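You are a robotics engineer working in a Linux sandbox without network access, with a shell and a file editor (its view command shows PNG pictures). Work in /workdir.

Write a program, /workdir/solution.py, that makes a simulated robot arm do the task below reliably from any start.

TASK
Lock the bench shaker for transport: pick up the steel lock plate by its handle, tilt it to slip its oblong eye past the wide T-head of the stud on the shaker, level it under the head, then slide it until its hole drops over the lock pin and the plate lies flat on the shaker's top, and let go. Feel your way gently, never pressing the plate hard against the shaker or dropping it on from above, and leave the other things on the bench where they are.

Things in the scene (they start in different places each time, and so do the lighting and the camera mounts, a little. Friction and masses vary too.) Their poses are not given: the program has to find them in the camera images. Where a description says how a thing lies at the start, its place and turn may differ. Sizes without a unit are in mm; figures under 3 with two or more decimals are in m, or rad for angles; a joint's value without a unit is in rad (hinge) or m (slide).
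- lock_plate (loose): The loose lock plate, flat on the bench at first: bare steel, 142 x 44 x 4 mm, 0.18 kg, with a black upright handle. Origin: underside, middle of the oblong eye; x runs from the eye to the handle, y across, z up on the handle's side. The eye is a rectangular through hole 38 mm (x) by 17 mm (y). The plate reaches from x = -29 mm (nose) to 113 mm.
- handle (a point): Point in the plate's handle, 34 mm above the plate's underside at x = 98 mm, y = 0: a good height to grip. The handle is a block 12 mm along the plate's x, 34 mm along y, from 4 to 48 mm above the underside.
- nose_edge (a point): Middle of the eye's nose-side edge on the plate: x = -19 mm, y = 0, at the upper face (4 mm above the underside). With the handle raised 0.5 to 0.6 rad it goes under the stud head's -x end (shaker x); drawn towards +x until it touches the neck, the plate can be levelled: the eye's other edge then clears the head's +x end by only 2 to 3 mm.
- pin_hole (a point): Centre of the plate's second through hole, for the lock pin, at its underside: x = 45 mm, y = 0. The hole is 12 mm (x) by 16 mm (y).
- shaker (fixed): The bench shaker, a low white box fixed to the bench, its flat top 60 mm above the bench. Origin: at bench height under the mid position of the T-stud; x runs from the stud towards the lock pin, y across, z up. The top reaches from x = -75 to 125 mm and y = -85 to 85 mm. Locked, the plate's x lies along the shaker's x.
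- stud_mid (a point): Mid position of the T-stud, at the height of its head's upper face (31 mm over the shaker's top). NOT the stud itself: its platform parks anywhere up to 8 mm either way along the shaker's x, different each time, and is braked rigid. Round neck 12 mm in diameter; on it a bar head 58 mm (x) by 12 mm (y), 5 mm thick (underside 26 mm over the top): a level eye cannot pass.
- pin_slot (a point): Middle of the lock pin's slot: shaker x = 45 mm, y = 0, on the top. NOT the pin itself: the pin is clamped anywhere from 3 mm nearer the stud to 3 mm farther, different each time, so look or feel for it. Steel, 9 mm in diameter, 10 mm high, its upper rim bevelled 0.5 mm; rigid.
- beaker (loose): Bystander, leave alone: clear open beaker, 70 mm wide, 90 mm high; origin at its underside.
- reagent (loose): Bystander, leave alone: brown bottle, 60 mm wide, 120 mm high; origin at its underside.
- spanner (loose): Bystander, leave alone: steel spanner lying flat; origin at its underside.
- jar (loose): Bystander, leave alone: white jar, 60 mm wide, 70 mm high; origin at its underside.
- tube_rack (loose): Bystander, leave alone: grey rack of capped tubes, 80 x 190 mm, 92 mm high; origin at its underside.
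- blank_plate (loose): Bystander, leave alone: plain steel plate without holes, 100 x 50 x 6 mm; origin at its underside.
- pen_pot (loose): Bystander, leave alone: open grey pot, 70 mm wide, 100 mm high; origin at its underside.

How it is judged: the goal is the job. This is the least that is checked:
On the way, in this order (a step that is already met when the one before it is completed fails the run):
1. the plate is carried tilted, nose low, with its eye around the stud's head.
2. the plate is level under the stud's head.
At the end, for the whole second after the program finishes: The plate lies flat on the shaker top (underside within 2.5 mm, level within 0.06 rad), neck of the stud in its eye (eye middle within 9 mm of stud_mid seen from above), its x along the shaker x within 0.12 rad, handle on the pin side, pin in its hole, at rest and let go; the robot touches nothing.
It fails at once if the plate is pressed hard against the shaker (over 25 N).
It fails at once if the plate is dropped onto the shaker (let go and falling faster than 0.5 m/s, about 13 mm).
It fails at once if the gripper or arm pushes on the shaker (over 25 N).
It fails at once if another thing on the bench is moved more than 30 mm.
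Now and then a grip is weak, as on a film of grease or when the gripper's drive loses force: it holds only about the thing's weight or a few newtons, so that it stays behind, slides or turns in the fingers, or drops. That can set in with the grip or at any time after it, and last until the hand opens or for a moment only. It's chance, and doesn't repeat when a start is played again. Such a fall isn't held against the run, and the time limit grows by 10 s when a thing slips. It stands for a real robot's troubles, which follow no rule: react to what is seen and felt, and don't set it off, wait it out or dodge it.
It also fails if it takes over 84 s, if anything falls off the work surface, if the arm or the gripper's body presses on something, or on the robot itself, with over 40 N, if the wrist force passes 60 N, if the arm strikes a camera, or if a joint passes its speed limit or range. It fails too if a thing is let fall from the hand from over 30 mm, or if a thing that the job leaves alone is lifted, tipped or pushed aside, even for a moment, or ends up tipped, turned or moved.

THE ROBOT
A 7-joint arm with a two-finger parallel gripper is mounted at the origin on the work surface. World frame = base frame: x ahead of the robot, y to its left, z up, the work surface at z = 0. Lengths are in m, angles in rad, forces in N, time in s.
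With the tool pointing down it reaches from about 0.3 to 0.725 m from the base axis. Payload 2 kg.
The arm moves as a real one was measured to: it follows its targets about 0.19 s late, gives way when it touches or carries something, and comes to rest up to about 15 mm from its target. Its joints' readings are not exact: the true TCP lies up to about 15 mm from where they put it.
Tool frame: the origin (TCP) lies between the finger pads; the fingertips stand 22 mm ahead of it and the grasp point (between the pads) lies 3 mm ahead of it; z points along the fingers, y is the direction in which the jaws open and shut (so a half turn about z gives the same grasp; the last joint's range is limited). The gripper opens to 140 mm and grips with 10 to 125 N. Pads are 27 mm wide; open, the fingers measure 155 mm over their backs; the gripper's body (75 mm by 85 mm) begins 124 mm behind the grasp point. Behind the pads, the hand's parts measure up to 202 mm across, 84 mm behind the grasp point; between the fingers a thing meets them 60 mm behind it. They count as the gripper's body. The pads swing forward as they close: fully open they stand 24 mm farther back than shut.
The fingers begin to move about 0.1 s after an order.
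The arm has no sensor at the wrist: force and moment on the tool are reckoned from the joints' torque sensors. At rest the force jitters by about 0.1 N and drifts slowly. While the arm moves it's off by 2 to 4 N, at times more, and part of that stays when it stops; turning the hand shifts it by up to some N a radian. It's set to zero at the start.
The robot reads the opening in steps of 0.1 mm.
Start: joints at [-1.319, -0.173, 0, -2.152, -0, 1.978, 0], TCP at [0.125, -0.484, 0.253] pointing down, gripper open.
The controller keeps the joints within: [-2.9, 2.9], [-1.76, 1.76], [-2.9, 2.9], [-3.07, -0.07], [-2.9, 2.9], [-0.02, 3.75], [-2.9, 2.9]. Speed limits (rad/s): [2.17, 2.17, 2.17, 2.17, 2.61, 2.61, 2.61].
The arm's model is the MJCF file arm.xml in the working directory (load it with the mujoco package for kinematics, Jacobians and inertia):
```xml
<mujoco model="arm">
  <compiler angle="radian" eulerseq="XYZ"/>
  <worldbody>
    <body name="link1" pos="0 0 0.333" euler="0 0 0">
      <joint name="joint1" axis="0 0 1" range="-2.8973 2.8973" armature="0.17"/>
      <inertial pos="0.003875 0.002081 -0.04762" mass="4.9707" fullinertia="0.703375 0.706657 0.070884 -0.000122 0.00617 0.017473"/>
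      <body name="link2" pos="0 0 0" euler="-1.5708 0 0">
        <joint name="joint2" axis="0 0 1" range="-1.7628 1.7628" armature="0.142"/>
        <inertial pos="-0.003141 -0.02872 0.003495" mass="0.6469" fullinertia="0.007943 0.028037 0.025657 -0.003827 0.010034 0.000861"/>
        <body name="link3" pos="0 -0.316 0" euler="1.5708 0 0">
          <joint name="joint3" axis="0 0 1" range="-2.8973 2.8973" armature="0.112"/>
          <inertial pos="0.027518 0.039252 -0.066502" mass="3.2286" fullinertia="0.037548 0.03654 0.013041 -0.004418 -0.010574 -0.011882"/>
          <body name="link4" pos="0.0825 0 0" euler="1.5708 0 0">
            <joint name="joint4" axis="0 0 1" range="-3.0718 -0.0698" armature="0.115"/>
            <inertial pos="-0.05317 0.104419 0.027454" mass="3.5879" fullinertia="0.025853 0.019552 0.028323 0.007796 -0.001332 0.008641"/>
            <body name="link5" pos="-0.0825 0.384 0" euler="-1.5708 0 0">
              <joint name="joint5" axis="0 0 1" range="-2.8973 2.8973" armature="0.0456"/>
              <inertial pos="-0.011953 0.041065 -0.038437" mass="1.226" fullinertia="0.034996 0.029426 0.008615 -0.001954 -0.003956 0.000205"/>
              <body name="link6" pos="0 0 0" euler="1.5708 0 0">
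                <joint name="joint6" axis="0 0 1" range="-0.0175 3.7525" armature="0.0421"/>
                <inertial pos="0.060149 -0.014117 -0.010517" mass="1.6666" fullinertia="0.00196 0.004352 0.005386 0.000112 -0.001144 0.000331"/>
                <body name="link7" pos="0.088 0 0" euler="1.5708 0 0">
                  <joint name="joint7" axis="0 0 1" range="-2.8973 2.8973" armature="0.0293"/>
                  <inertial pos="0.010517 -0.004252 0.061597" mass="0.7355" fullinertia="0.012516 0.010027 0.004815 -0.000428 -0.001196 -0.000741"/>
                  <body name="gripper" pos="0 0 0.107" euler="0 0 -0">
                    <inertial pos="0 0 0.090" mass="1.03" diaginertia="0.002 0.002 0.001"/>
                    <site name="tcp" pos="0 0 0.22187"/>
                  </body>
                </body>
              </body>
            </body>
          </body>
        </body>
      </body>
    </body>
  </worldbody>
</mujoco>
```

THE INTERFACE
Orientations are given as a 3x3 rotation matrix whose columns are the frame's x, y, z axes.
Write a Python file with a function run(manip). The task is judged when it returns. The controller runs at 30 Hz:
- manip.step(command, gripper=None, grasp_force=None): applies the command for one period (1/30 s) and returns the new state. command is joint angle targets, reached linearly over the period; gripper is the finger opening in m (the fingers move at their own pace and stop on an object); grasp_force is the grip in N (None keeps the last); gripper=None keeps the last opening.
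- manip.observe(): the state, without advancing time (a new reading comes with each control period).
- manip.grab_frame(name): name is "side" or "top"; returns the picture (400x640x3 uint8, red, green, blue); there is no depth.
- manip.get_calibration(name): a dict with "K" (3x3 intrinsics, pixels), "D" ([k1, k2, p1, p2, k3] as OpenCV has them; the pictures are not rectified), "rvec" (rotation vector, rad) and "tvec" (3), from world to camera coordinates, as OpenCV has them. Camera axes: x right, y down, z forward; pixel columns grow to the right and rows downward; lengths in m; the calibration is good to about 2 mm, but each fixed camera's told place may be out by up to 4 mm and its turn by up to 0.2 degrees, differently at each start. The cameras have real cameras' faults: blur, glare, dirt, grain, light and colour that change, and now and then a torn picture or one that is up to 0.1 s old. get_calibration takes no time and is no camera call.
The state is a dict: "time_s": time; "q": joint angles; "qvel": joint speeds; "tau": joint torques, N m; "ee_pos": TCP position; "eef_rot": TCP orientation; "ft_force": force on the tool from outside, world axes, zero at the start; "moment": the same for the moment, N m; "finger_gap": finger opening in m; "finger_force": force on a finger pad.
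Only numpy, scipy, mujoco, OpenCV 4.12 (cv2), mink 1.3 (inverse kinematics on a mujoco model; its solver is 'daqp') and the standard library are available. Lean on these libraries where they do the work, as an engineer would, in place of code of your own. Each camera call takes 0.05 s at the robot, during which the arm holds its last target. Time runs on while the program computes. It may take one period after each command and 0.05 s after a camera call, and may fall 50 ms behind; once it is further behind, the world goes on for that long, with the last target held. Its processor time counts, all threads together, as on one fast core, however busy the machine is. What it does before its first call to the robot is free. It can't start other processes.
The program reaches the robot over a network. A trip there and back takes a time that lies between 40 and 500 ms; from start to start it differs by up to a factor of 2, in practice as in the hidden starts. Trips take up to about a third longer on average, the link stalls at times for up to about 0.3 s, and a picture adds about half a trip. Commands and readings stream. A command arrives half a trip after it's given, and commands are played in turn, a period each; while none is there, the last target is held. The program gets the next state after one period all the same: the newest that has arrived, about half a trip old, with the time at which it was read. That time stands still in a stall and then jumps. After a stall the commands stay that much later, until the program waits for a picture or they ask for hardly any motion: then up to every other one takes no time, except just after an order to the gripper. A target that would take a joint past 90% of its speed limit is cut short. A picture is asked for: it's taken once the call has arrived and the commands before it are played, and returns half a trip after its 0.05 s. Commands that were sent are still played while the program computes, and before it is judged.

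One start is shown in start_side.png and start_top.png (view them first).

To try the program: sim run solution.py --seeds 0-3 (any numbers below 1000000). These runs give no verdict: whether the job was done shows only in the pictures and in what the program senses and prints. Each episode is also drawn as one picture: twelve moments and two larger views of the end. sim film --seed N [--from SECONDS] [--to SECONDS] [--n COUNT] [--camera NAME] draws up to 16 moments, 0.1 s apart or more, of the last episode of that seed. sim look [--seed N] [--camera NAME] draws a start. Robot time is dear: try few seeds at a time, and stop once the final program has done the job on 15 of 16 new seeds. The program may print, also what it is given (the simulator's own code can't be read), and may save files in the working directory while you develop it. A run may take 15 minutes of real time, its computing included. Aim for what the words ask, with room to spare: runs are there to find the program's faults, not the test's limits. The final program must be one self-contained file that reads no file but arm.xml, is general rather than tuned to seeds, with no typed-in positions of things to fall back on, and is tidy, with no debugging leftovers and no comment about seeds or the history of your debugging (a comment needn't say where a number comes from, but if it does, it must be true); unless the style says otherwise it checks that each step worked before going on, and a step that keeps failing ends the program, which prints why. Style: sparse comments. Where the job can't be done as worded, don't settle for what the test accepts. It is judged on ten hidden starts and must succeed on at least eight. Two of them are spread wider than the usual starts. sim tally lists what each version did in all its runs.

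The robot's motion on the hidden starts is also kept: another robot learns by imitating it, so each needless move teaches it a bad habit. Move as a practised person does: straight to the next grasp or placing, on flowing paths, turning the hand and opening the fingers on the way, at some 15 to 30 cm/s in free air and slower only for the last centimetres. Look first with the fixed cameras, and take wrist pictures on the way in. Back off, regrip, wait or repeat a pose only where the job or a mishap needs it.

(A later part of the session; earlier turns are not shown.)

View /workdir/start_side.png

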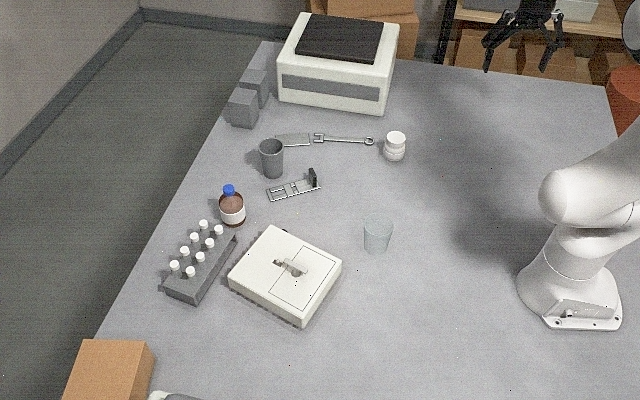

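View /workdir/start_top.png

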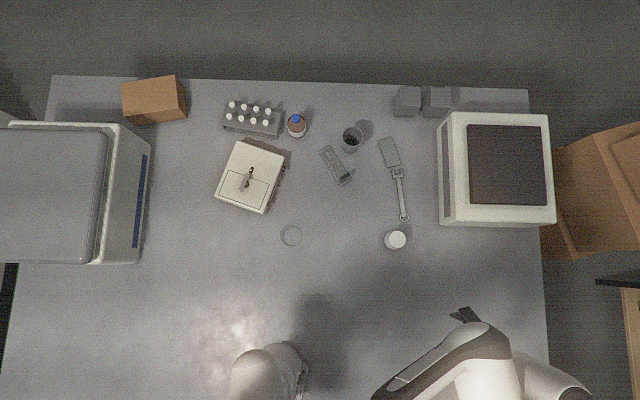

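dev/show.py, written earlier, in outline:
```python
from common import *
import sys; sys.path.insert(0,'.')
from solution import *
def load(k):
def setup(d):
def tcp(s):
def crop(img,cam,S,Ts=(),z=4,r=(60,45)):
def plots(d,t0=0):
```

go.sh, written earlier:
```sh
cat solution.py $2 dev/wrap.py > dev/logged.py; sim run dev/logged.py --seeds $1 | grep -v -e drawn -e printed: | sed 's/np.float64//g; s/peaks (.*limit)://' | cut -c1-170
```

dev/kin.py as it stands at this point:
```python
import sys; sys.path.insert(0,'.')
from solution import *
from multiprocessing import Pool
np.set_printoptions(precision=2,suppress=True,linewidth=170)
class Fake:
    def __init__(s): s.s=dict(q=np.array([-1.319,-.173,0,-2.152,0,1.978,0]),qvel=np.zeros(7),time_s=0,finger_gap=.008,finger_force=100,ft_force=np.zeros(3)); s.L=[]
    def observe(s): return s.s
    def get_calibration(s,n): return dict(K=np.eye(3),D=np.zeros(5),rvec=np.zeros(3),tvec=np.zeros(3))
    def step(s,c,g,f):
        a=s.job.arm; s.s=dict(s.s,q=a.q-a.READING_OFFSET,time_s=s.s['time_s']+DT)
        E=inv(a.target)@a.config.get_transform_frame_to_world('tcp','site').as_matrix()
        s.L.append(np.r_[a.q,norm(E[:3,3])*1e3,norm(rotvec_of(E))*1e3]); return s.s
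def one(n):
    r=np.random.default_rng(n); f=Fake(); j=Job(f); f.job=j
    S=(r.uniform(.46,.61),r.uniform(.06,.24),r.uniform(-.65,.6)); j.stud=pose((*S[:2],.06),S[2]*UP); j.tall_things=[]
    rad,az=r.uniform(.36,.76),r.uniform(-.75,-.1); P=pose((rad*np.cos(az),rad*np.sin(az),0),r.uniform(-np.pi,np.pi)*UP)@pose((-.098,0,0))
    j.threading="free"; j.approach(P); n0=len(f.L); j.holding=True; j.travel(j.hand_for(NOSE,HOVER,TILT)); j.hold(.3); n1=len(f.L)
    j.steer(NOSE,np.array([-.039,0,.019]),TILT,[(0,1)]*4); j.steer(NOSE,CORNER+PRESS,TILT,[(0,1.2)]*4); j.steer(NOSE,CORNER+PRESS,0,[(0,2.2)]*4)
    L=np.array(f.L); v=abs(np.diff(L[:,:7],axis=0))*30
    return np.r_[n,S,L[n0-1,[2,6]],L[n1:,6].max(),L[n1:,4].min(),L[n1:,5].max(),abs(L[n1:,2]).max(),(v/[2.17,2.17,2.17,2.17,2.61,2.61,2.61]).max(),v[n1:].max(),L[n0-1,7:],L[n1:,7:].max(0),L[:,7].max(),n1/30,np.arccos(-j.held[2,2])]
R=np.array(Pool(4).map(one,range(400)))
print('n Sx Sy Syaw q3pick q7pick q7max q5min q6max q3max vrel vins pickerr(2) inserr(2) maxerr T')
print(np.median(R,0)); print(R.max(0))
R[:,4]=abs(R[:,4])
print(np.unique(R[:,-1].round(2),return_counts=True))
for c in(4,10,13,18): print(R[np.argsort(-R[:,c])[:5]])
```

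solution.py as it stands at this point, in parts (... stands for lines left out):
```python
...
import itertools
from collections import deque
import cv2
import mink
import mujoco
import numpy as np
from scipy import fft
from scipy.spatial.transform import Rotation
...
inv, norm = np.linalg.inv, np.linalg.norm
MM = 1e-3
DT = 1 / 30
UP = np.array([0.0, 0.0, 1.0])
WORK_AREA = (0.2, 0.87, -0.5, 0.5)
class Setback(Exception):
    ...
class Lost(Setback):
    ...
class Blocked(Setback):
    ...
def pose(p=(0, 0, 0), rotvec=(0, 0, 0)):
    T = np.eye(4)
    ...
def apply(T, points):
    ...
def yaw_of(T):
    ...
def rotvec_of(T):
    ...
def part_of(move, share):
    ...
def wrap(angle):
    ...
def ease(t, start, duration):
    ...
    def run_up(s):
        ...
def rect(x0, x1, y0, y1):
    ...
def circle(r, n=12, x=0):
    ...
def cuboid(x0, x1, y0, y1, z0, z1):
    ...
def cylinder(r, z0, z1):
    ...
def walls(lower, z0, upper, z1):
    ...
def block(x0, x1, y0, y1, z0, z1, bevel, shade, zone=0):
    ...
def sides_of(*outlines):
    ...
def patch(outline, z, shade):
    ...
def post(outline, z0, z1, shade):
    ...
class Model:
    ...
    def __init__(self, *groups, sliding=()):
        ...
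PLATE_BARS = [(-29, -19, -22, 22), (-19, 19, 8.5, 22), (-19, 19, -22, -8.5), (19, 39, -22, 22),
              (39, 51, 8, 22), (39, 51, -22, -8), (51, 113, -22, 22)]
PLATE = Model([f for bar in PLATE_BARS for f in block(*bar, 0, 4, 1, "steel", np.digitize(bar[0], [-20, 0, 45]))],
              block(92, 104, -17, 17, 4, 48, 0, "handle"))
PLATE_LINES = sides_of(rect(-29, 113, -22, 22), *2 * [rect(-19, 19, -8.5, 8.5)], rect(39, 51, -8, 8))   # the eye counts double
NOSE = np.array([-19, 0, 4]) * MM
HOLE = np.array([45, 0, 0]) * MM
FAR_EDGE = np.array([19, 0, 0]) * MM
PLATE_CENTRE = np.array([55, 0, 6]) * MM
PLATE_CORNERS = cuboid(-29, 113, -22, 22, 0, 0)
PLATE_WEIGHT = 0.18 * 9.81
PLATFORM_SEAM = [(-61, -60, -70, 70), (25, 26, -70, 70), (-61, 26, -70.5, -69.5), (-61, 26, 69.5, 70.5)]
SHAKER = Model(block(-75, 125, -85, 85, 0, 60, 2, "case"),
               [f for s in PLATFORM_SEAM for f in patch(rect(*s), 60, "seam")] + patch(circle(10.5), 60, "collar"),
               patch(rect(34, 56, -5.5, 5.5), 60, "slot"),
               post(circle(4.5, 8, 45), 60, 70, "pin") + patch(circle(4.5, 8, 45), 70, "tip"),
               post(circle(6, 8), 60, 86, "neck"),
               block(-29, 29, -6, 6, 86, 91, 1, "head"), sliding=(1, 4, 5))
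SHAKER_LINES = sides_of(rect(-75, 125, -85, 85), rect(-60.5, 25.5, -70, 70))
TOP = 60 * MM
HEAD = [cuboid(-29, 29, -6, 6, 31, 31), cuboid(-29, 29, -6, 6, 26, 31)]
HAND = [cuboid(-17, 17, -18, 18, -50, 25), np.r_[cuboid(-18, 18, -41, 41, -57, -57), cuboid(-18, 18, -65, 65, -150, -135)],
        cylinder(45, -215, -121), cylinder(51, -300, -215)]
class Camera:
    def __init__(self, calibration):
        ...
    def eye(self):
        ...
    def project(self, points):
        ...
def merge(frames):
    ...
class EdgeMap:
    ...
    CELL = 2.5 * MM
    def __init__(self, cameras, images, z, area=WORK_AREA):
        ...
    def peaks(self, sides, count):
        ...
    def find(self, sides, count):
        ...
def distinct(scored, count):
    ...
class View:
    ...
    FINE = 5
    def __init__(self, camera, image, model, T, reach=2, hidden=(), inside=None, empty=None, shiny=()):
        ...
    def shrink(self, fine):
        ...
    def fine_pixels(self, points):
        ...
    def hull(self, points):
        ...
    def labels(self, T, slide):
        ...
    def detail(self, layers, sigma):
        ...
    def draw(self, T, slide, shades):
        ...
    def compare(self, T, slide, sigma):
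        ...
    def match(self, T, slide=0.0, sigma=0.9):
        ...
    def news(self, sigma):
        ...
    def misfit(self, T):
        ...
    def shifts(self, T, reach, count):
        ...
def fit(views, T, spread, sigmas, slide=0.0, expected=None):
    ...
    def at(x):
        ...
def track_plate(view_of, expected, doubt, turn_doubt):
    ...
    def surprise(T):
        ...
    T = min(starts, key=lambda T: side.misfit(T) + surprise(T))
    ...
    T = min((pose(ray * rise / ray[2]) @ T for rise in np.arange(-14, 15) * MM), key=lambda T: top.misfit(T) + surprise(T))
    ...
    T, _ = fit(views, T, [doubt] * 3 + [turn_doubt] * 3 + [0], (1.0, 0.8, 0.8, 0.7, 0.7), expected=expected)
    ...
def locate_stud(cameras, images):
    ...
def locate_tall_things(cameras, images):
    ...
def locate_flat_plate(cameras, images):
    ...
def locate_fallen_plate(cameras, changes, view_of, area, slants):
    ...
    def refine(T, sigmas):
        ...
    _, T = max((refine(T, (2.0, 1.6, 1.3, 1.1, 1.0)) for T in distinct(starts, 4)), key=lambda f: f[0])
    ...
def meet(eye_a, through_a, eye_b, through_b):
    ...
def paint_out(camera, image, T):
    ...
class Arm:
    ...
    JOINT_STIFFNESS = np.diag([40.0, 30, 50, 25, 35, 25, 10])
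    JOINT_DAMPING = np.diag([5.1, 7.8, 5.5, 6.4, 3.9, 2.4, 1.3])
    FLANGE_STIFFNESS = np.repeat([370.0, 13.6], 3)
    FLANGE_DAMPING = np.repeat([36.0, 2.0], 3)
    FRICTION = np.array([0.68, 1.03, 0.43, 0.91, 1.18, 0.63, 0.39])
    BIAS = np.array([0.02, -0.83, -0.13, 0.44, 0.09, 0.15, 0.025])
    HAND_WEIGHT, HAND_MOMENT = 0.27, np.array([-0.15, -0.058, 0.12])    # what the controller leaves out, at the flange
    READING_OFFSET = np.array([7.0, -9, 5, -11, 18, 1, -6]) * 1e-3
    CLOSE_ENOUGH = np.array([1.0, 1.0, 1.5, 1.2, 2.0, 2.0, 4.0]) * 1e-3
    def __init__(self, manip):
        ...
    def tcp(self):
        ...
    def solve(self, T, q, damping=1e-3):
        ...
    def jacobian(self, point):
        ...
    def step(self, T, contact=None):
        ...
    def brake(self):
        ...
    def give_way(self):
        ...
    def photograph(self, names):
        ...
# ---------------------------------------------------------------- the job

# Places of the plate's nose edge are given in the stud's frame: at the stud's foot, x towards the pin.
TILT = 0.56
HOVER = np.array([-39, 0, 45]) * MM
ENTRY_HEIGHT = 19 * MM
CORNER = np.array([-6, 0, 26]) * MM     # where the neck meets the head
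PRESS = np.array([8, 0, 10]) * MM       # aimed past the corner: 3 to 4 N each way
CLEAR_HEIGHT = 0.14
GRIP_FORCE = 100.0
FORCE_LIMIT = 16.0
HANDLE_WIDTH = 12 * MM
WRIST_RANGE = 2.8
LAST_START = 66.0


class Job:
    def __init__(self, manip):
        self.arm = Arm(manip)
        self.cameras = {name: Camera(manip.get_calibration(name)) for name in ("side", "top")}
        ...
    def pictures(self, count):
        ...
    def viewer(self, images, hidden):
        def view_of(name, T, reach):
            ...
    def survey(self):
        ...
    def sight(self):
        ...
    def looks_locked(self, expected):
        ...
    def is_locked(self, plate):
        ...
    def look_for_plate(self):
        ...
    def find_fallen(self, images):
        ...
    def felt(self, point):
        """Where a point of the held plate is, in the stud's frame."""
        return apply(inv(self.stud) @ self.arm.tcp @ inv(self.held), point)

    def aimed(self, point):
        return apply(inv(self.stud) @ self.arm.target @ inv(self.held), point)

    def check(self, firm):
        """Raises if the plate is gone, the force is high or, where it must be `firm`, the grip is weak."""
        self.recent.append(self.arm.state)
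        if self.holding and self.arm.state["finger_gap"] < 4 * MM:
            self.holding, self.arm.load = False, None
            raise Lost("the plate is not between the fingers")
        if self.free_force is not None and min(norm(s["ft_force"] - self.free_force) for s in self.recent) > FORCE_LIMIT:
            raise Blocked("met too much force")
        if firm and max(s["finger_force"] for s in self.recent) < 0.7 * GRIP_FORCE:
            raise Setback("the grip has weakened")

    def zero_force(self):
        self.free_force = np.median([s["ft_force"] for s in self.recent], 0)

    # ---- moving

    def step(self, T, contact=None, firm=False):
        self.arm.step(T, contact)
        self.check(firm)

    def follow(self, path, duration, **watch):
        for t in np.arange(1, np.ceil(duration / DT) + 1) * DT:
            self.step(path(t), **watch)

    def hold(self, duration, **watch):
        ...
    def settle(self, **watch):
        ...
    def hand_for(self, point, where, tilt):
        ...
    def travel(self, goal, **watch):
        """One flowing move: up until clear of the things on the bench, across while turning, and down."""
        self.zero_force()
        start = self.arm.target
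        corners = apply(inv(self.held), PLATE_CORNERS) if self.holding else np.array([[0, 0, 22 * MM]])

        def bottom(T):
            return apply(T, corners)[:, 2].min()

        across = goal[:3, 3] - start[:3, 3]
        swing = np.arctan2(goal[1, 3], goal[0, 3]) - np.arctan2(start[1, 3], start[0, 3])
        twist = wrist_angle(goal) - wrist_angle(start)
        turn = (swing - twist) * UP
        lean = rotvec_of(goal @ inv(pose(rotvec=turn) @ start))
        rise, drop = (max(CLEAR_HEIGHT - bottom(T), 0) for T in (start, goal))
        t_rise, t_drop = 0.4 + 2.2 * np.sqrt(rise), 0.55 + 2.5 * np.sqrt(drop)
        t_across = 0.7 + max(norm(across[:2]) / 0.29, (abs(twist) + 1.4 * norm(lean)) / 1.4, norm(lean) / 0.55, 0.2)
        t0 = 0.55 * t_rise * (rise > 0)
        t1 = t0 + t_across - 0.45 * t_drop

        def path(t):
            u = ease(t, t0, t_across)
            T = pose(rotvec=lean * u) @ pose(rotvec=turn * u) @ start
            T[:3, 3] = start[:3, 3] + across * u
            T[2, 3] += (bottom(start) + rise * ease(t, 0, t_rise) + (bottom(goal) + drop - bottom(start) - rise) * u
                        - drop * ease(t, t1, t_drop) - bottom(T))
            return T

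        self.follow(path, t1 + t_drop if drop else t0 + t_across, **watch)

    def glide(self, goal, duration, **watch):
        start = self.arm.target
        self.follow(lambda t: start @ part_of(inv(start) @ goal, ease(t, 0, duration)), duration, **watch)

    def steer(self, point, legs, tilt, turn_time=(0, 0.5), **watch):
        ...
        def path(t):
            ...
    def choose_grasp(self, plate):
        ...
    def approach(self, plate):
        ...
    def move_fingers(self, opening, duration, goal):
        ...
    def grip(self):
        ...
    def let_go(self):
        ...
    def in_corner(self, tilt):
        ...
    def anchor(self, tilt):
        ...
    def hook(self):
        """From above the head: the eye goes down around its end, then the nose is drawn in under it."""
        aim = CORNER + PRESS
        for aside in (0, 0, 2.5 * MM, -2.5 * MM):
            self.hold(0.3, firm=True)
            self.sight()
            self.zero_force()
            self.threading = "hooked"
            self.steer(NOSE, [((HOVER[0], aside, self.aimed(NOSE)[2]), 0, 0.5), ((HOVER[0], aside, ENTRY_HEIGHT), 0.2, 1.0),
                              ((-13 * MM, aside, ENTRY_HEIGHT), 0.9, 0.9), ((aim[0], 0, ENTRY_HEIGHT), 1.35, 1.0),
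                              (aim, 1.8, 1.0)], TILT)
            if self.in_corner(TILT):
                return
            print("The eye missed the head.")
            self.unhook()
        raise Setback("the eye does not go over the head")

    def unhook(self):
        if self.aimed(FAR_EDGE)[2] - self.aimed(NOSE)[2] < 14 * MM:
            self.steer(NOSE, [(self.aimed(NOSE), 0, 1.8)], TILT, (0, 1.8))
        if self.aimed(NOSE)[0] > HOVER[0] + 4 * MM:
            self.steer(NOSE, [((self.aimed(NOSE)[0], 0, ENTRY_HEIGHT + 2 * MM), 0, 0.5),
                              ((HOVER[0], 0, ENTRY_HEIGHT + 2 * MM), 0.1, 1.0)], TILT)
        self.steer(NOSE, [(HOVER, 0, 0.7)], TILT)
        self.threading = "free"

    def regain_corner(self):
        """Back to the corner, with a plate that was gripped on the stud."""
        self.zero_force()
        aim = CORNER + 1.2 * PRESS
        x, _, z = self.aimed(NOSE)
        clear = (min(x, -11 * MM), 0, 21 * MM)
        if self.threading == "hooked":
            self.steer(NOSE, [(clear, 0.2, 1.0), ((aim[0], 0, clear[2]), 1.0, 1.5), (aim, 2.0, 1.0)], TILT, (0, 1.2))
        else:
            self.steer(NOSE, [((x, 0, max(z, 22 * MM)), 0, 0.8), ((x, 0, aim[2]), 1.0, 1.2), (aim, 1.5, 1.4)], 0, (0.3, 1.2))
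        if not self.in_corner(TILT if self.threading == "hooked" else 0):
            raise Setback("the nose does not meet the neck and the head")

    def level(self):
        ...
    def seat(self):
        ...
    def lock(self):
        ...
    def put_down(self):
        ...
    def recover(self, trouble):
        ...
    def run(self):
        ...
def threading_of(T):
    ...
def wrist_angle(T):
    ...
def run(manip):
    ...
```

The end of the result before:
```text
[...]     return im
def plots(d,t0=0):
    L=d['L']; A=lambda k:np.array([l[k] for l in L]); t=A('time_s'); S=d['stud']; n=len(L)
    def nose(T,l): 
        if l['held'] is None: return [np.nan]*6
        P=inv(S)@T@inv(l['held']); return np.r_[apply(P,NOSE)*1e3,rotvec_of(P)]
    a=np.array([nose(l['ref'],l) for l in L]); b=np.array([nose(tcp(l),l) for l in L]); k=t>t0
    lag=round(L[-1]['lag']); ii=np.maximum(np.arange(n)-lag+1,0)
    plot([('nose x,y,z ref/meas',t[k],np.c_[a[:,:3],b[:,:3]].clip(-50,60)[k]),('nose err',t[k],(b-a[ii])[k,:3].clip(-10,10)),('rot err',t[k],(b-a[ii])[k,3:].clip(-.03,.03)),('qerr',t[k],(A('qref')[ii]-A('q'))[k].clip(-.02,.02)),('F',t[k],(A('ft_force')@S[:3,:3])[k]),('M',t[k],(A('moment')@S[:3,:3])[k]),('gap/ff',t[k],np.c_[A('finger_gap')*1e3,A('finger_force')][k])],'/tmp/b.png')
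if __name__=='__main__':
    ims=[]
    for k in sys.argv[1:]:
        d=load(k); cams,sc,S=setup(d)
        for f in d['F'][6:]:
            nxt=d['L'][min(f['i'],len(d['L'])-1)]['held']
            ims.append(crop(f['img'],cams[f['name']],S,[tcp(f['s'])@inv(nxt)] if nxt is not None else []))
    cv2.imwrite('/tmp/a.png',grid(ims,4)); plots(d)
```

```bash
cd /workdir && cat > dev/ent.py <<'E'
from show import *
m=mujoco.MjModel.from_xml_path('arm.xml');dd=mujoco.MjData(m)
def fk(q):
    dd.qpos[:]=q+Arm.READING_OFFSET; mujoco.mj_kinematics(m,dd); T=np.eye(4); T[:3,:3]=dd.site_xmat[0].reshape(3,3); T[:3,3]=dd.site_xpos[0]; return T
for f in sorted(glob.glob('data/run_*.pkl')):
    k=int(f[9:-4]); d=pickle.load(open(f,'rb')); S=d['stud']; L=d['L']
    if len(d['F'])<8: continue
    i=d['F'][6]['i']; F=np.array([l['ft_force'] for l in L]); f0=np.median(F[i-4:i],0); dev=norm(F-f0,axis=1); mx=0
    for j in range(i+4,min(i+80,len(L))):
        n=apply(inv(S)@fk(L[j]['q'])@inv(L[j]['held']),NOSE)
        if n[0]>-.016: break
        mx=max(mx,dev[j-3:j+1].min())
    g=next(j for j,l in enumerate(L) if l['load'] is not None)
    da=norm(F[:g]-F[0],axis=1); a=[da[j-3:j+1].min() for j in range(3,g)]
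    print(SEED.get(k,k),'entry %.1f'%mx,'approach %.1f at %.1f of %.1f'%(max(a),L[np.argmax(a)]['time_s'],L[g]['time_s']), 'r %.2f'%norm(L[g]['ee_pos'][:2]))
E
python dev/ent.py; python - <<'E'
import sys; sys.path.insert(0,'dev')
from show import *
d=load(0)
for l in d['L'][:200:4]: print('%.2f'%l['time_s'],l['ee_pos'],l['ft_force'].round(1),l['moment'].round(1),round(l['finger_gap'],3))
E
```

```text
3 entry 2.1 approach 2.9 at 2.4 of 6.0 r 0.56
4 entry 2.1 approach 6.5 at 4.8 of 6.4 r 0.70
6 entry 2.9 approach 8.4 at 5.3 of 6.0 r 0.52
23 entry 22.4 approach 13.3 at 4.7 of 6.6 r 0.59
11 entry 2.8 approach 3.2 at 4.8 of 6.4 r 0.56
7 entry 3.0 approach 3.2 at 4.6 of 6.3 r 0.66
13 entry 3.6 approach 3.1 at 4.3 of 5.9 r 0.54
20 entry 16.3 approach 2.7 at 3.8 of 6.5 r 0.57
0 entry 2.7 approach 14.7 at 5.6 of 6.9 r 0.71
21 entry 2.3 approach 2.4 at 4.5 of 6.0 r 0.68
16 entry 1.9 approach 4.3 at 5.1 of 6.5 r 0.71
5 entry 3.8 approach 4.7 at 4.1 of 5.7 r 0.54
14 entry 2.5 approach 2.6 at 2.8 of 6.2 r 0.64
22 entry 1.6 approach 4.3 at 5.2 of 6.6 r 0.67
10 entry 1.6 approach 3.0 at 4.4 of 6.4 r 0.49
8 entry 1.4 approach 2.8 at 4.3 of 5.8 r 0.63
15 entry 2.4 approach 6.5 at 4.2 of 6.2 r 0.63
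17 entry 2.0 approach 2.9 at 3.8 of 5.4 r 0.48
1 entry 1.8 approach 3.3 at 5.2 of 6.1 r 0.66
2 entry 1.8 approach 4.3 at 4.5 of 6.0 r 0.57
9 entry 1.9 approach 5.2 at 5.2 of 6.5 r 0.58
12 entry 0.0 approach 2.4 at 3.3 of 6.2 r 0.62
2.62 [ 0.125 -0.484  0.253] [ 0.1 -0.1 -0.1] [-0. -0. -0.] 0.14
2.76 [ 0.125 -0.484  0.253] [ 0.1 -0.  -0.1] [-0. -0. -0.] 0.14
2.89 [ 0.125 -0.484  0.253] [-0.2 -0.3 -0.5] [-0.  0. -0.] 0.13
3.02 [ 0.13  -0.483  0.253] [-0.7 -0.5 -0.6] [-0.   0.1 -0. ] 0.097
3.16 [ 0.142 -0.478  0.252] [-1.2 -1.1 -1.3] [-0.2  0.2 -0. ] 0.064
3.29 [ 0.165 -0.466  0.248] [-3.  -0.2  0.1] [-0.   0.5  0. ] 0.036
3.42 [ 0.196 -0.451  0.243] [-4.6 -0.4 -0.9] [-0.1  0.8  0. ] 0.036
3.56 [ 0.231 -0.432  0.238] [-4.9  0.6 -1.1] [0.1 0.9 0.1] 0.036
3.69 [ 0.266 -0.415  0.232] [-6.  -0.  -1.1] [-0.   1.1  0.1] 0.036
3.83 [ 0.3   -0.398  0.225] [-6.  -1.2 -1. ] [-0.2  1.1  0.1] 0.036
3.96 [ 0.335 -0.381  0.22 ] [-8.5 -0.8 -0.4] [-0.2  1.5  0.3] 0.036
4.09 [ 0.37  -0.364  0.214] [-8.4 -0.7 -0.8] [-0.2  1.5  0.3] 0.036
4.22 [ 0.405 -0.347  0.209] [-7.6 -2.4 -0.6] [-0.5  1.3  0.3] 0.036
4.35 [ 0.438 -0.331  0.203] [-10.3  -4.3  -3.1] [-0.9  1.8  0.4] 0.036
4.49 [ 0.475 -0.312  0.197] [-9.6 -4.7  0. ] [-0.9  1.6  0.4] 0.036
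4.62 [ 0.51  -0.294  0.191] [-11.4  -5.8  -0.5] [-1.1  2.   0.5] 0.036
4.76 [ 0.544 -0.277  0.186] [-10.4  -7.1  -1.7] [-1.4  1.8  0.5] 0.036
4.89 [ 0.579 -0.259  0.18 ] [-11.1  -7.1  -1.3] [-1.4  1.9  0.6] 0.036
5.03 [ 0.613 -0.241  0.174] [-11.3  -8.8  -0.9] [-1.7  1.9  0.7] 0.036
5.16 [ 0.645 -0.225  0.168] [-11.3 -10.2  -0.5] [-1.9  1.9  0.7] 0.036
5.29 [ 0.667 -0.214  0.16 ] [ -9.6 -10.4   0.2] [-1.9  1.6  0.7] 0.036
5.42 [ 0.678 -0.207  0.147] [ -9.8 -10.6   0.1] [-2.   1.7  0.7] 0.036
5.56 [ 0.683 -0.205  0.13 ] [ -9.4 -10.9   0.2] [-2.   1.6  0.7] 0.036
5.69 [ 0.683 -0.205  0.109] [-10.3 -11.9  -0.6] [-2.2  1.7  0.7] 0.036
5.83 [ 0.682 -0.204  0.086] [-10.3 -10.4  -1.2] [-1.9  1.7  0.7] 0.036
5.96 [ 0.681 -0.204  0.067] [ -9.4 -11.5  -1.2] [-2.1  1.6  0.7] 0.036
6.09 [ 0.681 -0.204  0.055] [-9.7 -9.8 -2.2] [-1.9  1.6  0.6] 0.036
6.22 [ 0.683 -0.204  0.053] [-10.2  -9.8   0.6] [-1.9  1.6  0.6] 0.036
6.36 [ 0.683 -0.204  0.053] [-10.2  -9.6   0.8] [-1.9  1.7  0.6] 0.036
6.49 [ 0.683 -0.205  0.053] [ -9.  -10.5  -0.5] [-2.   1.4  0.6] 0.033
6.62 [ 0.682 -0.204  0.051] [ -9.7 -10.1  -1.3] [-1.9  1.6  0.6] 0.022
6.76 [ 0.681 -0.204  0.049] [-14.1  -6.7  11.7] [-1.1  2.3  0.7] 0.011
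6.89 [ 0.681 -0.204  0.049] [-10.   -9.3  -0.4] [-1.8  1.6  0.7] 0.008
7.03 [ 0.681 -0.204  0.049] [-10.   -9.3  -0.1] [-1.8  1.7  0.6] 0.008
7.16 [ 0.681 -0.204  0.049] [-10.1  -9.2  -0.9] [-1.8  1.7  0.7] 0.008
7.29 [ 0.682 -0.204  0.051] [-9.9 -9.7 -5.5] [-2.   1.5  0.7] 0.008
7.42 [ 0.682 -0.204  0.061] [-10.  -10.8  -5.8] [-2.2  1.5  0.7] 0.008
7.56 [ 0.683 -0.205  0.085] [-8.8 -9.6 -4.4] [-1.9  1.4  0.6] 0.008
7.69 [ 0.683 -0.205  0.117] [-9.  -9.7 -3.8] [-1.9  1.4  0.6] 0.008
7.83 [ 0.683 -0.205  0.148] [ -9.2 -10.4  -2.9] [-2.   1.4  0.6] 0.008
7.96 [ 0.682 -0.203  0.172] [ -9.6 -12.1  -3.1] [-2.3  1.5  0.7] 0.008
8.09 [ 0.679 -0.191  0.191] [ -8.3 -11.6  -2.2] [-2.1  1.4  0.5] 0.008
8.22 [ 0.674 -0.167  0.203] [-10.3 -12.5  -3. ] [-2.3  1.9  0.5] 0.008
8.36 [ 0.669 -0.133  0.215] [ -8.8 -13.8  -3. ] [-2.4  1.8  0.3] 0.008
8.49 [ 0.654 -0.093  0.222] [ -8.7 -12.   -3.1] [-2.1  1.9  0.2] 0.008
8.62 [ 0.638 -0.054  0.225] [ -9.5 -13.4  -5.3] [-2.3  2.3  0. ] 0.008
8.76 [ 0.624 -0.017  0.23 ] [ -7.6 -12.9  -5.4] [-2.1  2.2 -0.2] 0.008
8.89 [0.613 0.019 0.237] [ -8.6 -12.7  -4.7] [-1.9  2.5 -0.3] 0.008
9.03 [0.602 0.053 0.244] [-10.  -14.2  -4.6] [-2.1  2.9 -0.6] 0.008
9.16 [0.594 0.079 0.248] [ -8.6 -12.7  -4.3] [-1.8  2.7 -0.6] 0.008
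```

```bash
cd /workdir && python - <<'E'
s=open('solution.py').read()
def rep(a,b):
    global s
    assert s.count(a)==1,a
    s=s.replace(a,b)
rep('''FORCE_LIMIT = 16.0
''','''FORCE_LIMIT = 16.0
LIGHT_TOUCH = 7.0                       # the limit while the eye should be passing the head untouched
FORCE_DRIFT = 3.0                       # of the reading, per radian that the hand turns
''')
rep('''    def check(self, firm):''','''    def check(self, firm, limit=FORCE_LIMIT):''')
rep('''for s in self.recent) > FORCE_LIMIT:''','''for s in self.recent) > limit:''')
rep('''    def step(self, T, contact=None, firm=False):
        self.arm.step(T, contact)
        self.check(firm)
''','''    def step(self, T, contact=None, firm=False, limit=FORCE_LIMIT, entering=False):
        self.arm.step(T, contact)
        self.check(firm, LIGHT_TOUCH if entering and self.felt(NOSE)[0] < NEAR_NECK else limit)
''')
rep('''PRESS = np''','''NEAR_NECK = -18 * MM
PRESS = np''')
rep('''        self.follow(path, t1 + t_drop if drop else t0 + t_across, **watch)
''','''        limit = FORCE_LIMIT + FORCE_DRIFT * (abs(twist) + norm(lean))
        self.follow(path, t1 + t_drop if drop else t0 + t_across, limit=limit, **watch)
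        self.zero_force()
''')
rep('''            self.steer(NOSE, [((HOVER[0], aside, self.aimed(NOSE)[2]), 0, 0.5), ((HOVER[0], aside, ENTRY_HEIGHT), 0.2, 1.0),
                              ((-13 * MM, aside, ENTRY_HEIGHT), 0.9, 0.9), ((aim[0], 0, ENTRY_HEIGHT), 1.35, 1.0),
                              (aim, 1.8, 1.0)], TILT)
            if self.in_corner(TILT):
                return
''','''            down = 0.75 + self.arm.lag
            legs = [((HOVER[0], aside, self.aimed(NOSE)[2]), 0, 0.5), ((HOVER[0], aside, ENTRY_HEIGHT), 0.2, 1.0),
                    ((-13 * MM, aside, ENTRY_HEIGHT), down, 0.9), ((aim[0], 0, ENTRY_HEIGHT), down + 0.45, 1.0),
                    (aim, down + 0.9, 1.0)]
            try:
                self.steer(NOSE, legs, TILT, entering=True)
                if self.in_corner(TILT):
                    return
            except Blocked:
                self.arm.give_way()
''')
rep('''        if self.aimed(NOSE)[0] > HOVER[0] + 4 * MM:
            self.steer(NOSE, [((self.aimed(NOSE)[0], 0, ENTRY_HEIGHT + 2 * MM), 0, 0.5),
                              ((HOVER[0], 0, ENTRY_HEIGHT + 2 * MM), 0.1, 1.0)], TILT)
''','''        x, _, z = self.aimed(NOSE)
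        if x > HOVER[0] + 4 * MM:
            z = ENTRY_HEIGHT + 2 * MM if x > NEAR_NECK else z
            self.steer(NOSE, [((x, 0, z), 0, 0.5), ((HOVER[0], 0, z), 0.1, 1.0)], TILT)
''')
open('solution.py','w').write(s)
k=open('dev/kin.py').read()
k=k.replace("j.steer(NOSE,np.array([-.039,0,.019]),TILT,[(0,1)]*4); j.steer(NOSE,CORNER+PRESS,TILT,[(0,1.2)]*4); j.steer(NOSE,CORNER+PRESS,0,[(0,2.2)]*4)","j.steer(NOSE,[((-.039,0,.019),0,1)],TILT); j.steer(NOSE,[(CORNER,0,1.2)],TILT); j.steer(NOSE,[(CORNER,0,.6)],0,(0,2.2))")
open('dev/kin.py','w').write(k)
E
python dev/kin.py; sh go.sh 20,23 dev/inj.py
```

```text
n Sx Sy Syaw q3pick q7pick q7max q5min q6max q3max vrel vins pickerr(2) inserr(2) maxerr T
[199.5    0.54   0.16  -0.    -0.     0.24  -0.12  -0.63   2.88   0.     0.45   0.68   0.     0.     0.02   0.23   0.02   7.27   0.  ]
[399.     0.61   0.24   0.6    0.     2.8    2.84   0.     3.04   0.05   0.68   0.83   0.     0.     0.88   7.66   0.88   9.3    0.  ]
(array([0.]), array([400]))
[[378.     0.54   0.08  -0.47   0.     2.02  -0.21  -0.82   2.68   0.     0.57   0.75   0.     0.     0.02   0.21   0.02   7.93   0.  ]
 [283.     0.57   0.12  -0.08   0.    -1.25  -0.74  -0.63   2.91   0.     0.39   0.63   0.     0.     0.03   0.28   0.03   6.43   0.  ]
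 [ 52.     0.55   0.16  -0.     0.     1.38  -0.72  -0.64   2.91   0.     0.44   0.65   0.     0.     0.03   0.29   0.03   7.63   0.  ]
 [  0.     0.56   0.11  -0.6    0.     1.9   -0.05  -0.81   2.55   0.     0.52   0.68   0.     0.     0.02   0.17   0.03   7.87   0.  ]
 [112.     0.48   0.21   0.35   0.     0.89   1.82  -0.22   3.04   0.01   0.37   0.57   0.     0.     0.02   0.19   0.03   6.53   0.  ]]
[[354.     0.55   0.09  -0.41   0.    -1.23  -0.28  -0.81   2.72   0.     0.68   0.75   0.     0.     0.03   0.22   0.03   7.13   0.  ]
 [357.     0.5    0.11  -0.48   0.    -0.39  -0.12  -0.84   2.63   0.01   0.67   0.73   0.     0.     0.02   0.2    0.03   7.3    0.  ]
 [127.     0.47   0.1   -0.28   0.     0.49   2.76  -0.8    2.8    0.01   0.65   0.78   0.     0.     0.04   0.27   0.05   7.13   0.  ]
 [ 60.     0.51   0.06  -0.58   0.    -2.08  -0.11  -0.84   2.63   0.01   0.65   0.73   0.     0.     0.02   0.19   0.02   7.57   0.  ]
 [126.     0.46   0.23  -0.57   0.     0.26   0.17  -0.78   2.42   0.01   0.64   0.62   0.     0.     0.01   0.13   0.02   7.7    0.  ]]
[[219.     0.56   0.11   0.37   0.    -1.02   1.43   0.     2.98   0.     0.49   0.6    0.     0.     0.03   0.28   0.03   7.73   0.  ]
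 [135.     0.54   0.11   0.48   0.    -0.19  -1.8    0.     2.93   0.01   0.56   0.66   0.     0.     0.04   0.31   0.04   7.37   0.  ]
 [ 50.     0.58   0.21   0.03   0.     0.05   2.44  -0.63   2.88   0.01   0.56   0.67   0.     0.     0.03   0.25   0.03   7.63   0.  ]
 [ 82.     0.61   0.21  -0.38   0.     1.47  -0.2   -0.76   2.56   0.     0.49   0.65   0.     0.     0.02   0.16   0.02   7.9    0.  ]
 [298.     0.54   0.17  -0.08   0.     0.49   2.61  -0.74   2.85   0.     0.63   0.73   0.     0.     0.03   0.28   0.03   7.33   0.  ]]
[[ 0.    0.56  0.11 -0.6   0.    1.9  -0.05 -0.81  2.55  0.    0.52  0.68  0.    0.    0.02  0.17  0.03  7.87  0.  ]
 [ 1.    0.54  0.23 -0.47  0.   -1.64  0.01 -0.79  2.48  0.    0.54  0.64  0.    0.    0.01  0.15  0.01  7.6   0.  ]
 [ 2.    0.5   0.11  0.37  0.   -0.23  1.45 -0.    3.01  0.01  0.35  0.54  0.    0.    0.03  0.32  0.03  6.97  0.  ]
 [ 3.    0.47  0.1   0.35  0.    1.3   1.46 -0.    3.01  0.02  0.45  0.52  0.    0.    0.03  0.3   0.03  6.67  0.  ]
 [ 4.    0.6   0.15  0.57  0.   -1.15 -1.85  0.    2.87  0.01  0.36  0.68  0.    0.    0.02  0.25  0.02  6.63  0.  ]]
seed 20: ran (26.94 s, 1.43 s of it while the program computed)
   {'wrist_N': 9.66, 'joint_speed': 0.47}
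    DBG grip 6.5 free 0.0082 0.043 1.06
    DBG sight 10.4 0.84 0.89 [ 1.1 -0.6 -1.1] [-0.01  -0.008  0.004]
    The eye missed the head.
    DBG sight 13.9 0.87 0.88 [ 0.2 -4.9  2.4] [-0.009 -0.    -0.004]
    DBG draw 17.2 [-7.5 -1.5 28.4] 2.19
    DBG level 19.7 [-7.4 -2.1 26.9] [30.5 -2.  22.1]
    DBG drop 22.3 [51.6 -0.3  6.9] 46.5 51.7 8.7
    DBG down 23.3 [52.8  0.2 -0.1]
    DBG final 0.74 0.78 [53.   0.5 -0.7] [-0.012 -0.009 -0.   ] -0.006669707045323735
    The shaker is locked.
    key 518996
seed 23: ran (27.66 s, 1.57 s of it while the program computed)
   {'wrist_N': 10.3, 'joint_speed': 0.58}
    DBG grip 6.4 free 0.0082 0.043 -2.68
    DBG sight 11.1 0.92 0.89 [ 0.3 -0.5  0.7] [ 0.002  0.    -0.005]
    The eye missed the head.
    DBG sight 14.6 0.93 0.92 [-0.2  5.7  0.5] [0.003 0.004 0.001]
    DBG draw 17.9 [-7.  -0.4 28. ] -0.38
    DBG level 20.4 [-7.1 -1.  28. ] [30.8 -0.9 23.3]
    DBG drop 23.0 [40.7  0.9  6.6] 36.2 40.2 8.2
    DBG down 24.1 [41.9  0.3 -1.3]
    DBG final 0.79 0.57 [42.3  0.2 -0.1] [ 0.004 -0.    -0.005] 0.004832224567981323
    The shaker is locked.
    key 508010
2 run
```

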